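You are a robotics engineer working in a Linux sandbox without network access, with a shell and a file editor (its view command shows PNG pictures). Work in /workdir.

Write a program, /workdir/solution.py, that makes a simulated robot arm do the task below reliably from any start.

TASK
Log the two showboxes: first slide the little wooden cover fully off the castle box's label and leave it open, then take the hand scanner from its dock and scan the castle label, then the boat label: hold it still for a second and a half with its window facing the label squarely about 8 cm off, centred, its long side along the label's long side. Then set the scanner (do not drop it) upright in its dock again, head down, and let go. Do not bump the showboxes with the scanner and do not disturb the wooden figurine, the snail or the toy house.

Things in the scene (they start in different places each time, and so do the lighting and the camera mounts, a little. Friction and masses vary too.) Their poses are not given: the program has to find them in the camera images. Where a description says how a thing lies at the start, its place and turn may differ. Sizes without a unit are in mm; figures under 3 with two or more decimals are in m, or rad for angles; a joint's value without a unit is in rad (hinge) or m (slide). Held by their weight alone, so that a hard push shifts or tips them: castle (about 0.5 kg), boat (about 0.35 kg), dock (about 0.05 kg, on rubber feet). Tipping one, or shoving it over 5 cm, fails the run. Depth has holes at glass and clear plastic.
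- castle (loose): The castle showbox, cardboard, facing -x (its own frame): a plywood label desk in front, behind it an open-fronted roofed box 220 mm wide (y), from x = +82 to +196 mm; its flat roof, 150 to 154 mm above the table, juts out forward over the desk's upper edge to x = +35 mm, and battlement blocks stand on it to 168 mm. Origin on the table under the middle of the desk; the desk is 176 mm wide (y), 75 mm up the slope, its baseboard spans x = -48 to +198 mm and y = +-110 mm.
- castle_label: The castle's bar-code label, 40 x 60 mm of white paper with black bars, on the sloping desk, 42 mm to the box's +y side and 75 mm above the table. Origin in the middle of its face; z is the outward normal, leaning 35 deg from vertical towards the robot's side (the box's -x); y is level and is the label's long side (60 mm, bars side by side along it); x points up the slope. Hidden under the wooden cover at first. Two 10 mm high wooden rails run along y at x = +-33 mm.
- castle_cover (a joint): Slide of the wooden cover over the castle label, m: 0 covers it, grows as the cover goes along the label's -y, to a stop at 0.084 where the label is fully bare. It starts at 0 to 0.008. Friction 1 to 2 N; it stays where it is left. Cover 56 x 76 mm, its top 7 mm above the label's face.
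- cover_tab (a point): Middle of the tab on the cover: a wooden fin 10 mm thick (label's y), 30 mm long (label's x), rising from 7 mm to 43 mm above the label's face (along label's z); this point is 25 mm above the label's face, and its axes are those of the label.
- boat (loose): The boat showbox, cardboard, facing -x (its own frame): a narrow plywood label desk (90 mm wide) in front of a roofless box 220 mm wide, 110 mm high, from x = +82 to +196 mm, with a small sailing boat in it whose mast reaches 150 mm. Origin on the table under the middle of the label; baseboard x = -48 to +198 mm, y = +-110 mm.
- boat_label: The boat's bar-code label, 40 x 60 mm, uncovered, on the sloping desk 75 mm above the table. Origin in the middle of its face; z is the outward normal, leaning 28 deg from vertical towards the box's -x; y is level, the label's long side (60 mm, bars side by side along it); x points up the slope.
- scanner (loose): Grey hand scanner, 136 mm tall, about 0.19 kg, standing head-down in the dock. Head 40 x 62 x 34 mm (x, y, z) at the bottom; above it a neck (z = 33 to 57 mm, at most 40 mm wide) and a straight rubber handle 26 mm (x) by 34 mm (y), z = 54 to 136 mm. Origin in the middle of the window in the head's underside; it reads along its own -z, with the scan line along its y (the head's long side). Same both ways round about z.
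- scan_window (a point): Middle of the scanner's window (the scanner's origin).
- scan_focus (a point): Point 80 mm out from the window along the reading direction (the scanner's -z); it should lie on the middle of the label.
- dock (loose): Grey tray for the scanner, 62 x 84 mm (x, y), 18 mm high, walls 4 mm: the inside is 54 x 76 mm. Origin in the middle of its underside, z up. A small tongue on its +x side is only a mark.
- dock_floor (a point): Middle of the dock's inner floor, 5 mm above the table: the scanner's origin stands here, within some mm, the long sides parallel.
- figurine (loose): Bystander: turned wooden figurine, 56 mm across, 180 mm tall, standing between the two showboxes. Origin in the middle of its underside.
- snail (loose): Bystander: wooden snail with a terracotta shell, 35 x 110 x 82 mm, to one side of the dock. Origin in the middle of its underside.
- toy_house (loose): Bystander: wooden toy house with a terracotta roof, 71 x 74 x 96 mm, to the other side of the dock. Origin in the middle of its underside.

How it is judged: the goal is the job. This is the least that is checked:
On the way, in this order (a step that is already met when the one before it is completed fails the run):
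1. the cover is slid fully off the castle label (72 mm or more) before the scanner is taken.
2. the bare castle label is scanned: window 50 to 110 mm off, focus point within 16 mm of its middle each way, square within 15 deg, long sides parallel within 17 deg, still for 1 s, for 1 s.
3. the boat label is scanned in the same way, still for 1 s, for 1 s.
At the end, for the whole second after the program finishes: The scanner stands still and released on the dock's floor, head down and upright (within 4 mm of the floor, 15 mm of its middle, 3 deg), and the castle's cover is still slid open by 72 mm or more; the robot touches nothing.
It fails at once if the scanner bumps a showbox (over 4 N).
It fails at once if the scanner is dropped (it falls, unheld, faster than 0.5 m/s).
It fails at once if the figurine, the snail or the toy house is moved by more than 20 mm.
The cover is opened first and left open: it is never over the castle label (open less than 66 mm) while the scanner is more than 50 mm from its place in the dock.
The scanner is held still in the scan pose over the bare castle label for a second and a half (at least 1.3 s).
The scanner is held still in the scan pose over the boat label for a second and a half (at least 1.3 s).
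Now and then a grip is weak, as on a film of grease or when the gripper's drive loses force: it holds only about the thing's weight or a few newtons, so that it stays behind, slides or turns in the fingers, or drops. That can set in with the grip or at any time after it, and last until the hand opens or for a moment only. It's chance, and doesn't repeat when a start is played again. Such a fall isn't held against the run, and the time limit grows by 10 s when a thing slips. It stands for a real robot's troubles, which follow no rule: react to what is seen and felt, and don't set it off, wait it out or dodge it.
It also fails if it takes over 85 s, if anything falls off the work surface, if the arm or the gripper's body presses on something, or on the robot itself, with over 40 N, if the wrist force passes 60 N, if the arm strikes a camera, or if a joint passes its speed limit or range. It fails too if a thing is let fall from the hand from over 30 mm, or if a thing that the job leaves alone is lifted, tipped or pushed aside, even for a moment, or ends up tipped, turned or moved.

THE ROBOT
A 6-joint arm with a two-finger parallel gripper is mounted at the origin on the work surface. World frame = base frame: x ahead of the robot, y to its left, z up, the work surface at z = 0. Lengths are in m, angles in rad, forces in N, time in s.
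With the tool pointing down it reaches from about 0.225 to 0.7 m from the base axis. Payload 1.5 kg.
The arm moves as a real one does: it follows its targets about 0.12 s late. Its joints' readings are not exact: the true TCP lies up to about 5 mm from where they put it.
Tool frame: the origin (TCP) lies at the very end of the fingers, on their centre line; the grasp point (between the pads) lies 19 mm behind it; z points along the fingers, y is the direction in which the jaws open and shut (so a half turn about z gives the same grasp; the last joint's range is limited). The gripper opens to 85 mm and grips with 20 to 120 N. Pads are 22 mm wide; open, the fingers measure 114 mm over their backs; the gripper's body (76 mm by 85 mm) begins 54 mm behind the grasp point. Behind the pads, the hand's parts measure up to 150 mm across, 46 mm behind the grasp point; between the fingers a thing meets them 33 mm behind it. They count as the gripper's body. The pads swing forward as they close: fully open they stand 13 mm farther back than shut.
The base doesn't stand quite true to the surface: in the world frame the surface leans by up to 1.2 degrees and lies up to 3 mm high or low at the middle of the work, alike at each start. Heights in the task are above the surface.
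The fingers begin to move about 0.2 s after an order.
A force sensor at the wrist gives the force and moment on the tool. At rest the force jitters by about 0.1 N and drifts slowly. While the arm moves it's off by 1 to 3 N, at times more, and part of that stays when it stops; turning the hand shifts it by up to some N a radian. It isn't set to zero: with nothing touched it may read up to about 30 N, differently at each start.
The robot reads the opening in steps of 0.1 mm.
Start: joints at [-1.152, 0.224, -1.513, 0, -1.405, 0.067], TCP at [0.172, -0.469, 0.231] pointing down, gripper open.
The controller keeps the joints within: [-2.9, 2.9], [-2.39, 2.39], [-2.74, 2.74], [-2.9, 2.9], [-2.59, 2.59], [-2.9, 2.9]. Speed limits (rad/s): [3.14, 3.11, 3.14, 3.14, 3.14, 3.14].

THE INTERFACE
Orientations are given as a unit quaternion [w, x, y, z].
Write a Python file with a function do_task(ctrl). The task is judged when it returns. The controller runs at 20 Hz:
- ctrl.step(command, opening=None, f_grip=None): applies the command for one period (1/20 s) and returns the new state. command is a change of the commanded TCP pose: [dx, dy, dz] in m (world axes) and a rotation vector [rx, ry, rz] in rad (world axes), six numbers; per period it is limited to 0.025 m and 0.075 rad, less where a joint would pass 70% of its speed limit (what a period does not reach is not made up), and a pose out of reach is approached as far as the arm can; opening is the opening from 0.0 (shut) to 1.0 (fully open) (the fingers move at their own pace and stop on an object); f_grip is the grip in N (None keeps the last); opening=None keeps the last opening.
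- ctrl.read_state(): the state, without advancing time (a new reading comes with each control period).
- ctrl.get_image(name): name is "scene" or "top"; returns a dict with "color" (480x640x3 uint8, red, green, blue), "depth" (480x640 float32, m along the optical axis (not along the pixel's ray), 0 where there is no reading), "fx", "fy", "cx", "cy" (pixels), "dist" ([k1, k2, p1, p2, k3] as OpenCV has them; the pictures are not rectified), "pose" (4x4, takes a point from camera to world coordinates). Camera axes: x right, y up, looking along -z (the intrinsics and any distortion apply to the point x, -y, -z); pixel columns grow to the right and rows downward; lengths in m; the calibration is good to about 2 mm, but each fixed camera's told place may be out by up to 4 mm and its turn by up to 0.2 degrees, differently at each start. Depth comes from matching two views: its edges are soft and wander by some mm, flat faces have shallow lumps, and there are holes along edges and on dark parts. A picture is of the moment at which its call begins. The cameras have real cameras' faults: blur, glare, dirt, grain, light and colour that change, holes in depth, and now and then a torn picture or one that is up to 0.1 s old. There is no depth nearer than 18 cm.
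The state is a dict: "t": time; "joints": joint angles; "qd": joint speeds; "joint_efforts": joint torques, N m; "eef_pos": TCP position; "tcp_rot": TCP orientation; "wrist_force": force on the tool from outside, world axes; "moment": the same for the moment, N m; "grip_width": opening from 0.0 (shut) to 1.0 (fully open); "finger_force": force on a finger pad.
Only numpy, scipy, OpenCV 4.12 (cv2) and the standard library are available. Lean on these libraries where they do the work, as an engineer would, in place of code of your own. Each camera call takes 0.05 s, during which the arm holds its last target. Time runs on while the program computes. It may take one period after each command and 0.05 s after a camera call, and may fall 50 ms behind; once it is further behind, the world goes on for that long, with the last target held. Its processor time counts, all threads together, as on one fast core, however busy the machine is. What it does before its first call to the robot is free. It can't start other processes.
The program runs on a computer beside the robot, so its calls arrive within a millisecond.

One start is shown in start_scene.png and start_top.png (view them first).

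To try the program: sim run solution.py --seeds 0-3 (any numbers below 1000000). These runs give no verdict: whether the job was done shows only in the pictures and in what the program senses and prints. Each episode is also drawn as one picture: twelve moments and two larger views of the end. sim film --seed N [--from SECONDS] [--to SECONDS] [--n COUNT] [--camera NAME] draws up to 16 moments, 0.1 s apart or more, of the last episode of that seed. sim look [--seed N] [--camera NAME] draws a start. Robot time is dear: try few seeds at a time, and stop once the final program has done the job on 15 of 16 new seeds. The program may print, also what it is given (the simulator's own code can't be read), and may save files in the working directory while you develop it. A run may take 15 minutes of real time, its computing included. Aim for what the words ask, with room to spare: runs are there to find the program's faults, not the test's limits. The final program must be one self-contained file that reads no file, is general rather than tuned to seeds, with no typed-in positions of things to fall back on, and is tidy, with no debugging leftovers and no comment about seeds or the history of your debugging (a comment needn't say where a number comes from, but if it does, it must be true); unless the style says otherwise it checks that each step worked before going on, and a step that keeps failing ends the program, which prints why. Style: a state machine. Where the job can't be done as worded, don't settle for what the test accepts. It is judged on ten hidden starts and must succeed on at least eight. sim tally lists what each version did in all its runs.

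View /workdir/start_scene.png

View /workdir/start_top.png

```bash
cd /workdir; ls -la; sim --help; sim run --help; sim look --help; sim film --help; nproc; python3 -V
```

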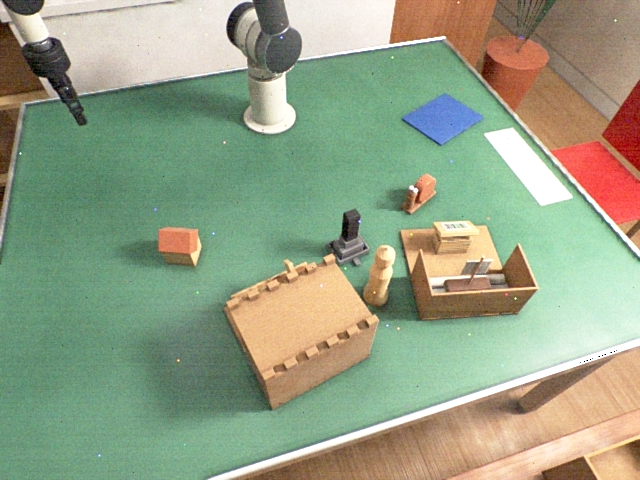

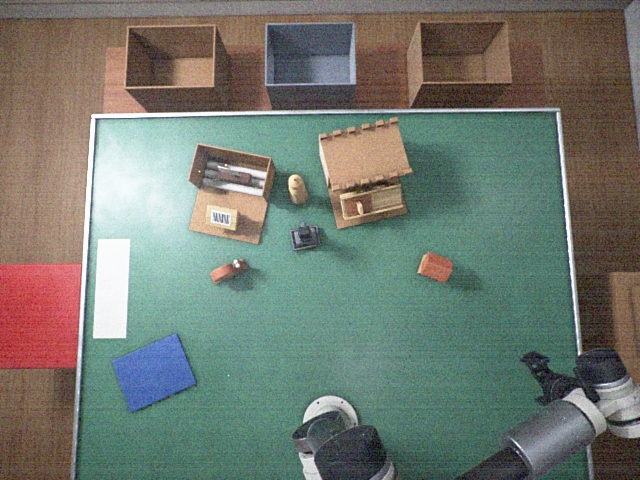

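```text
total 1092
drwxr-xr-x  3 agent agent   4096 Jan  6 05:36 .
drwxr-xr-x 23 root  root    4096 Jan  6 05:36 ..
drwxr-xr-x  2 agent agent   4096 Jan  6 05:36 pics
-rw-r--r--  1 agent agent 518796 Jan  1  1970 start_scene.png
-rw-r--r--  1 agent agent 585604 Jan  1  1970 start_top.png
usage: sim [-h] {run,look,film,tally} ...

positional arguments:
  {run,look,film,tally}

options:
  -h, --help            show this help message and exit
usage: sim run [-h] [--seeds SEEDS] [--film] program

positional arguments:
  program

options:
  -h, --help     show this help message and exit
  --seeds SEEDS
  --film
usage: sim look [-h] [--seed SEED] [--camera CAMERA]

options:
  -h, --help       show this help message and exit
  --seed SEED
  --camera CAMERA
usage: sim film [-h] [--seed SEED] [--from START] [--to STOP] [--n N]
                [--camera CAMERA]

options:
  -h, --help       show this help message and exit
  --seed SEED
  --from START
  --to STOP
  --n N
  --camera CAMERA
4
Python 3.13.15
```

```bash
cd /workdir; mkdir -p data; cat > cap.py <<'E'
import numpy as np, pickle, time, os
def do_task(ctrl):
    s=ctrl.read_state()
    d={'state':s,'top':[],'scene':[]}
    for i in range(6):
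        for n in ('top','scene'):
            d[n].append(ctrl.get_image(n))
    print(s)
    for n in ('top','scene'):
        print({k:v for k,v in d[n][0].items() if k not in('color','depth')})
    key='%08d'%(int(abs(d['top'][0]['pose'][0][3])*1e8)%10**8)
    print('KEY',key)
    pickle.dump(d,open('/workdir/data/c_%s.pkl'%key,'wb'))
E
time sim run cap.py --seeds 0-1; ls data pics
```

```text
seed 0: ran (1.9 s)
  peaks (forces smoothed over 0.04 s; joint_speed as a share of its limit): {'wrist_N': 0.02, 'joint_speed': 0.0}
  printed:
    {'t': 0.0, 'joints': array([-1.15243025e+00,  2.24354986e-01, -1.51381101e+00,  1.25401258e-04,
           -1.40459091e+00,  6.65222593e-02]), 'qd': array([ 1.17604740e-03, -5.61599323e-04, -1.78603058e-03, -8.84627429e-04,
           -2.07945090e-03,  9.90268279e-05]), 'joint_efforts': array([ 1.76525193e-02, -1.86109842e+01,  1.25837359e+01, -6.00999581e-01,
           -5.32621257e-02,  6.54180770e-03]), 'eef_pos': array([ 0.17219129, -0.4691542 ,  0.23074312]), 'tcp_rot': array([-3.53703725e-04,  8.19941845e-01, -5.72446529e-01, -4.66461975e-04]), 'wrist_force': array([  4.32779305,   8.42173347, -14.11301917]), 'moment': array([ 0.27476321, -0.01365843,  0.07666509]), 'finger_force': 0.0, 'grip_width': 1.0001170960187353}
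    {'fx': 390.05, 'fy': 389.66, 'cx': 321.43, 'cy': 240.47, 'dist': array([-5.334e-02,  6.130e-02,  9.000e-05,  2.300e-04, -2.032e-02]), 'pose': array([[-0.00599232,  0.98825923, -0.15266891,  0.37148568],
           [-0.99983907, -0.00333959,  0.01762625,  0.01893071],
           [ 0.01690945,  0.15274996,  0.9881202 ,  1.17293425],
           [ 0.        ,  0.        ,  0.        ,  1.        ]])}
    {'fx': 435.06, 'fy': 434.46, 'cx': 317.55, 'cy': 239.66, 'dist': array([-0.05533,  0.06123, -0.00026,  0.00124, -0.02078]), 'pose': array([[ 0.33630044, -0.78034836,  0.52721766,  1.07634018],
           [ 0.94172333,  0.28322629, -0.18149392, -0.1729491 ],
           [-0.00769342,  0.55752965,  0.83012138,  0.89199754],
           [ 0.        ,  0.        ,  0.        ,  1.        ]])}
    KEY 37148567
seed 1: ran (1.9 s)
  peaks (forces smoothed over 0.04 s; joint_speed as a share of its limit): {'wrist_N': 0.02, 'joint_speed': 0.0}
  printed:
    {'t': 0.0, 'joints': array([-1.15239410e+00,  2.24388116e-01, -1.51386142e+00,  8.94183129e-05,
           -1.40458070e+00,  6.66178769e-02]), 'qd': array([-0.00020177,  0.00040966, -0.00149217, -0.00013832,  0.00175457,
            0.00183751]), 'joint_efforts': array([ 2.11643016e-02, -1.86322199e+01,  1.25917510e+01, -5.98594611e-01,
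           -3.53668645e-02,  1.51447139e-02]), 'eef_pos': array([ 0.17219145, -0.46913714,  0.2307071 ]), 'tcp_rot': array([-3.57423670e-04,  8.19926514e-01, -5.72468450e-01, -5.07044928e-04]), 'wrist_force': array([ 1.28278948, -7.95473674, -3.63723767]), 'moment': array([0.02413678, 0.00042139, 0.01543575]), 'finger_force': 0.0, 'grip_width': 1.0001170960187353}
    {'fx': 390.05, 'fy': 389.66, 'cx': 321.43, 'cy': 240.47, 'dist': array([-5.334e-02,  6.130e-02,  9.000e-05,  2.300e-04, -2.032e-02]), 'pose': array([[-0.02043352,  0.98685463, -0.16031349,  0.35534129],
           [-0.99970127, -0.01801651,  0.01651598,  0.02877567],
           [ 0.01341058,  0.16060307,  0.98692797,  1.19593493],
           [ 0.        ,  0.        ,  0.        ,  1.        ]])}
    {'fx': 435.06, 'fy': 434.46, 'cx': 317.55, 'cy': 239.66, 'dist': array([-0.05533,  0.06123, -0.00026,  0.00124, -0.02078]), 'pose': array([[ 0.3780054 , -0.75186516,  0.54019506,  1.07901122],
           [ 0.92578517,  0.31064128, -0.21546187, -0.19772233],
           [-0.00580861,  0.58155032,  0.8134897 ,  0.85748753],
           [ 0.        ,  0.        ,  0.        ,  1.        ]])}
    KEY 35534128
2 run
data:
c_35534128.pkl
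c_37148567.pkl

pics:

real	0m7.113s
user	0m0.022s
sys	0m0.007s
```

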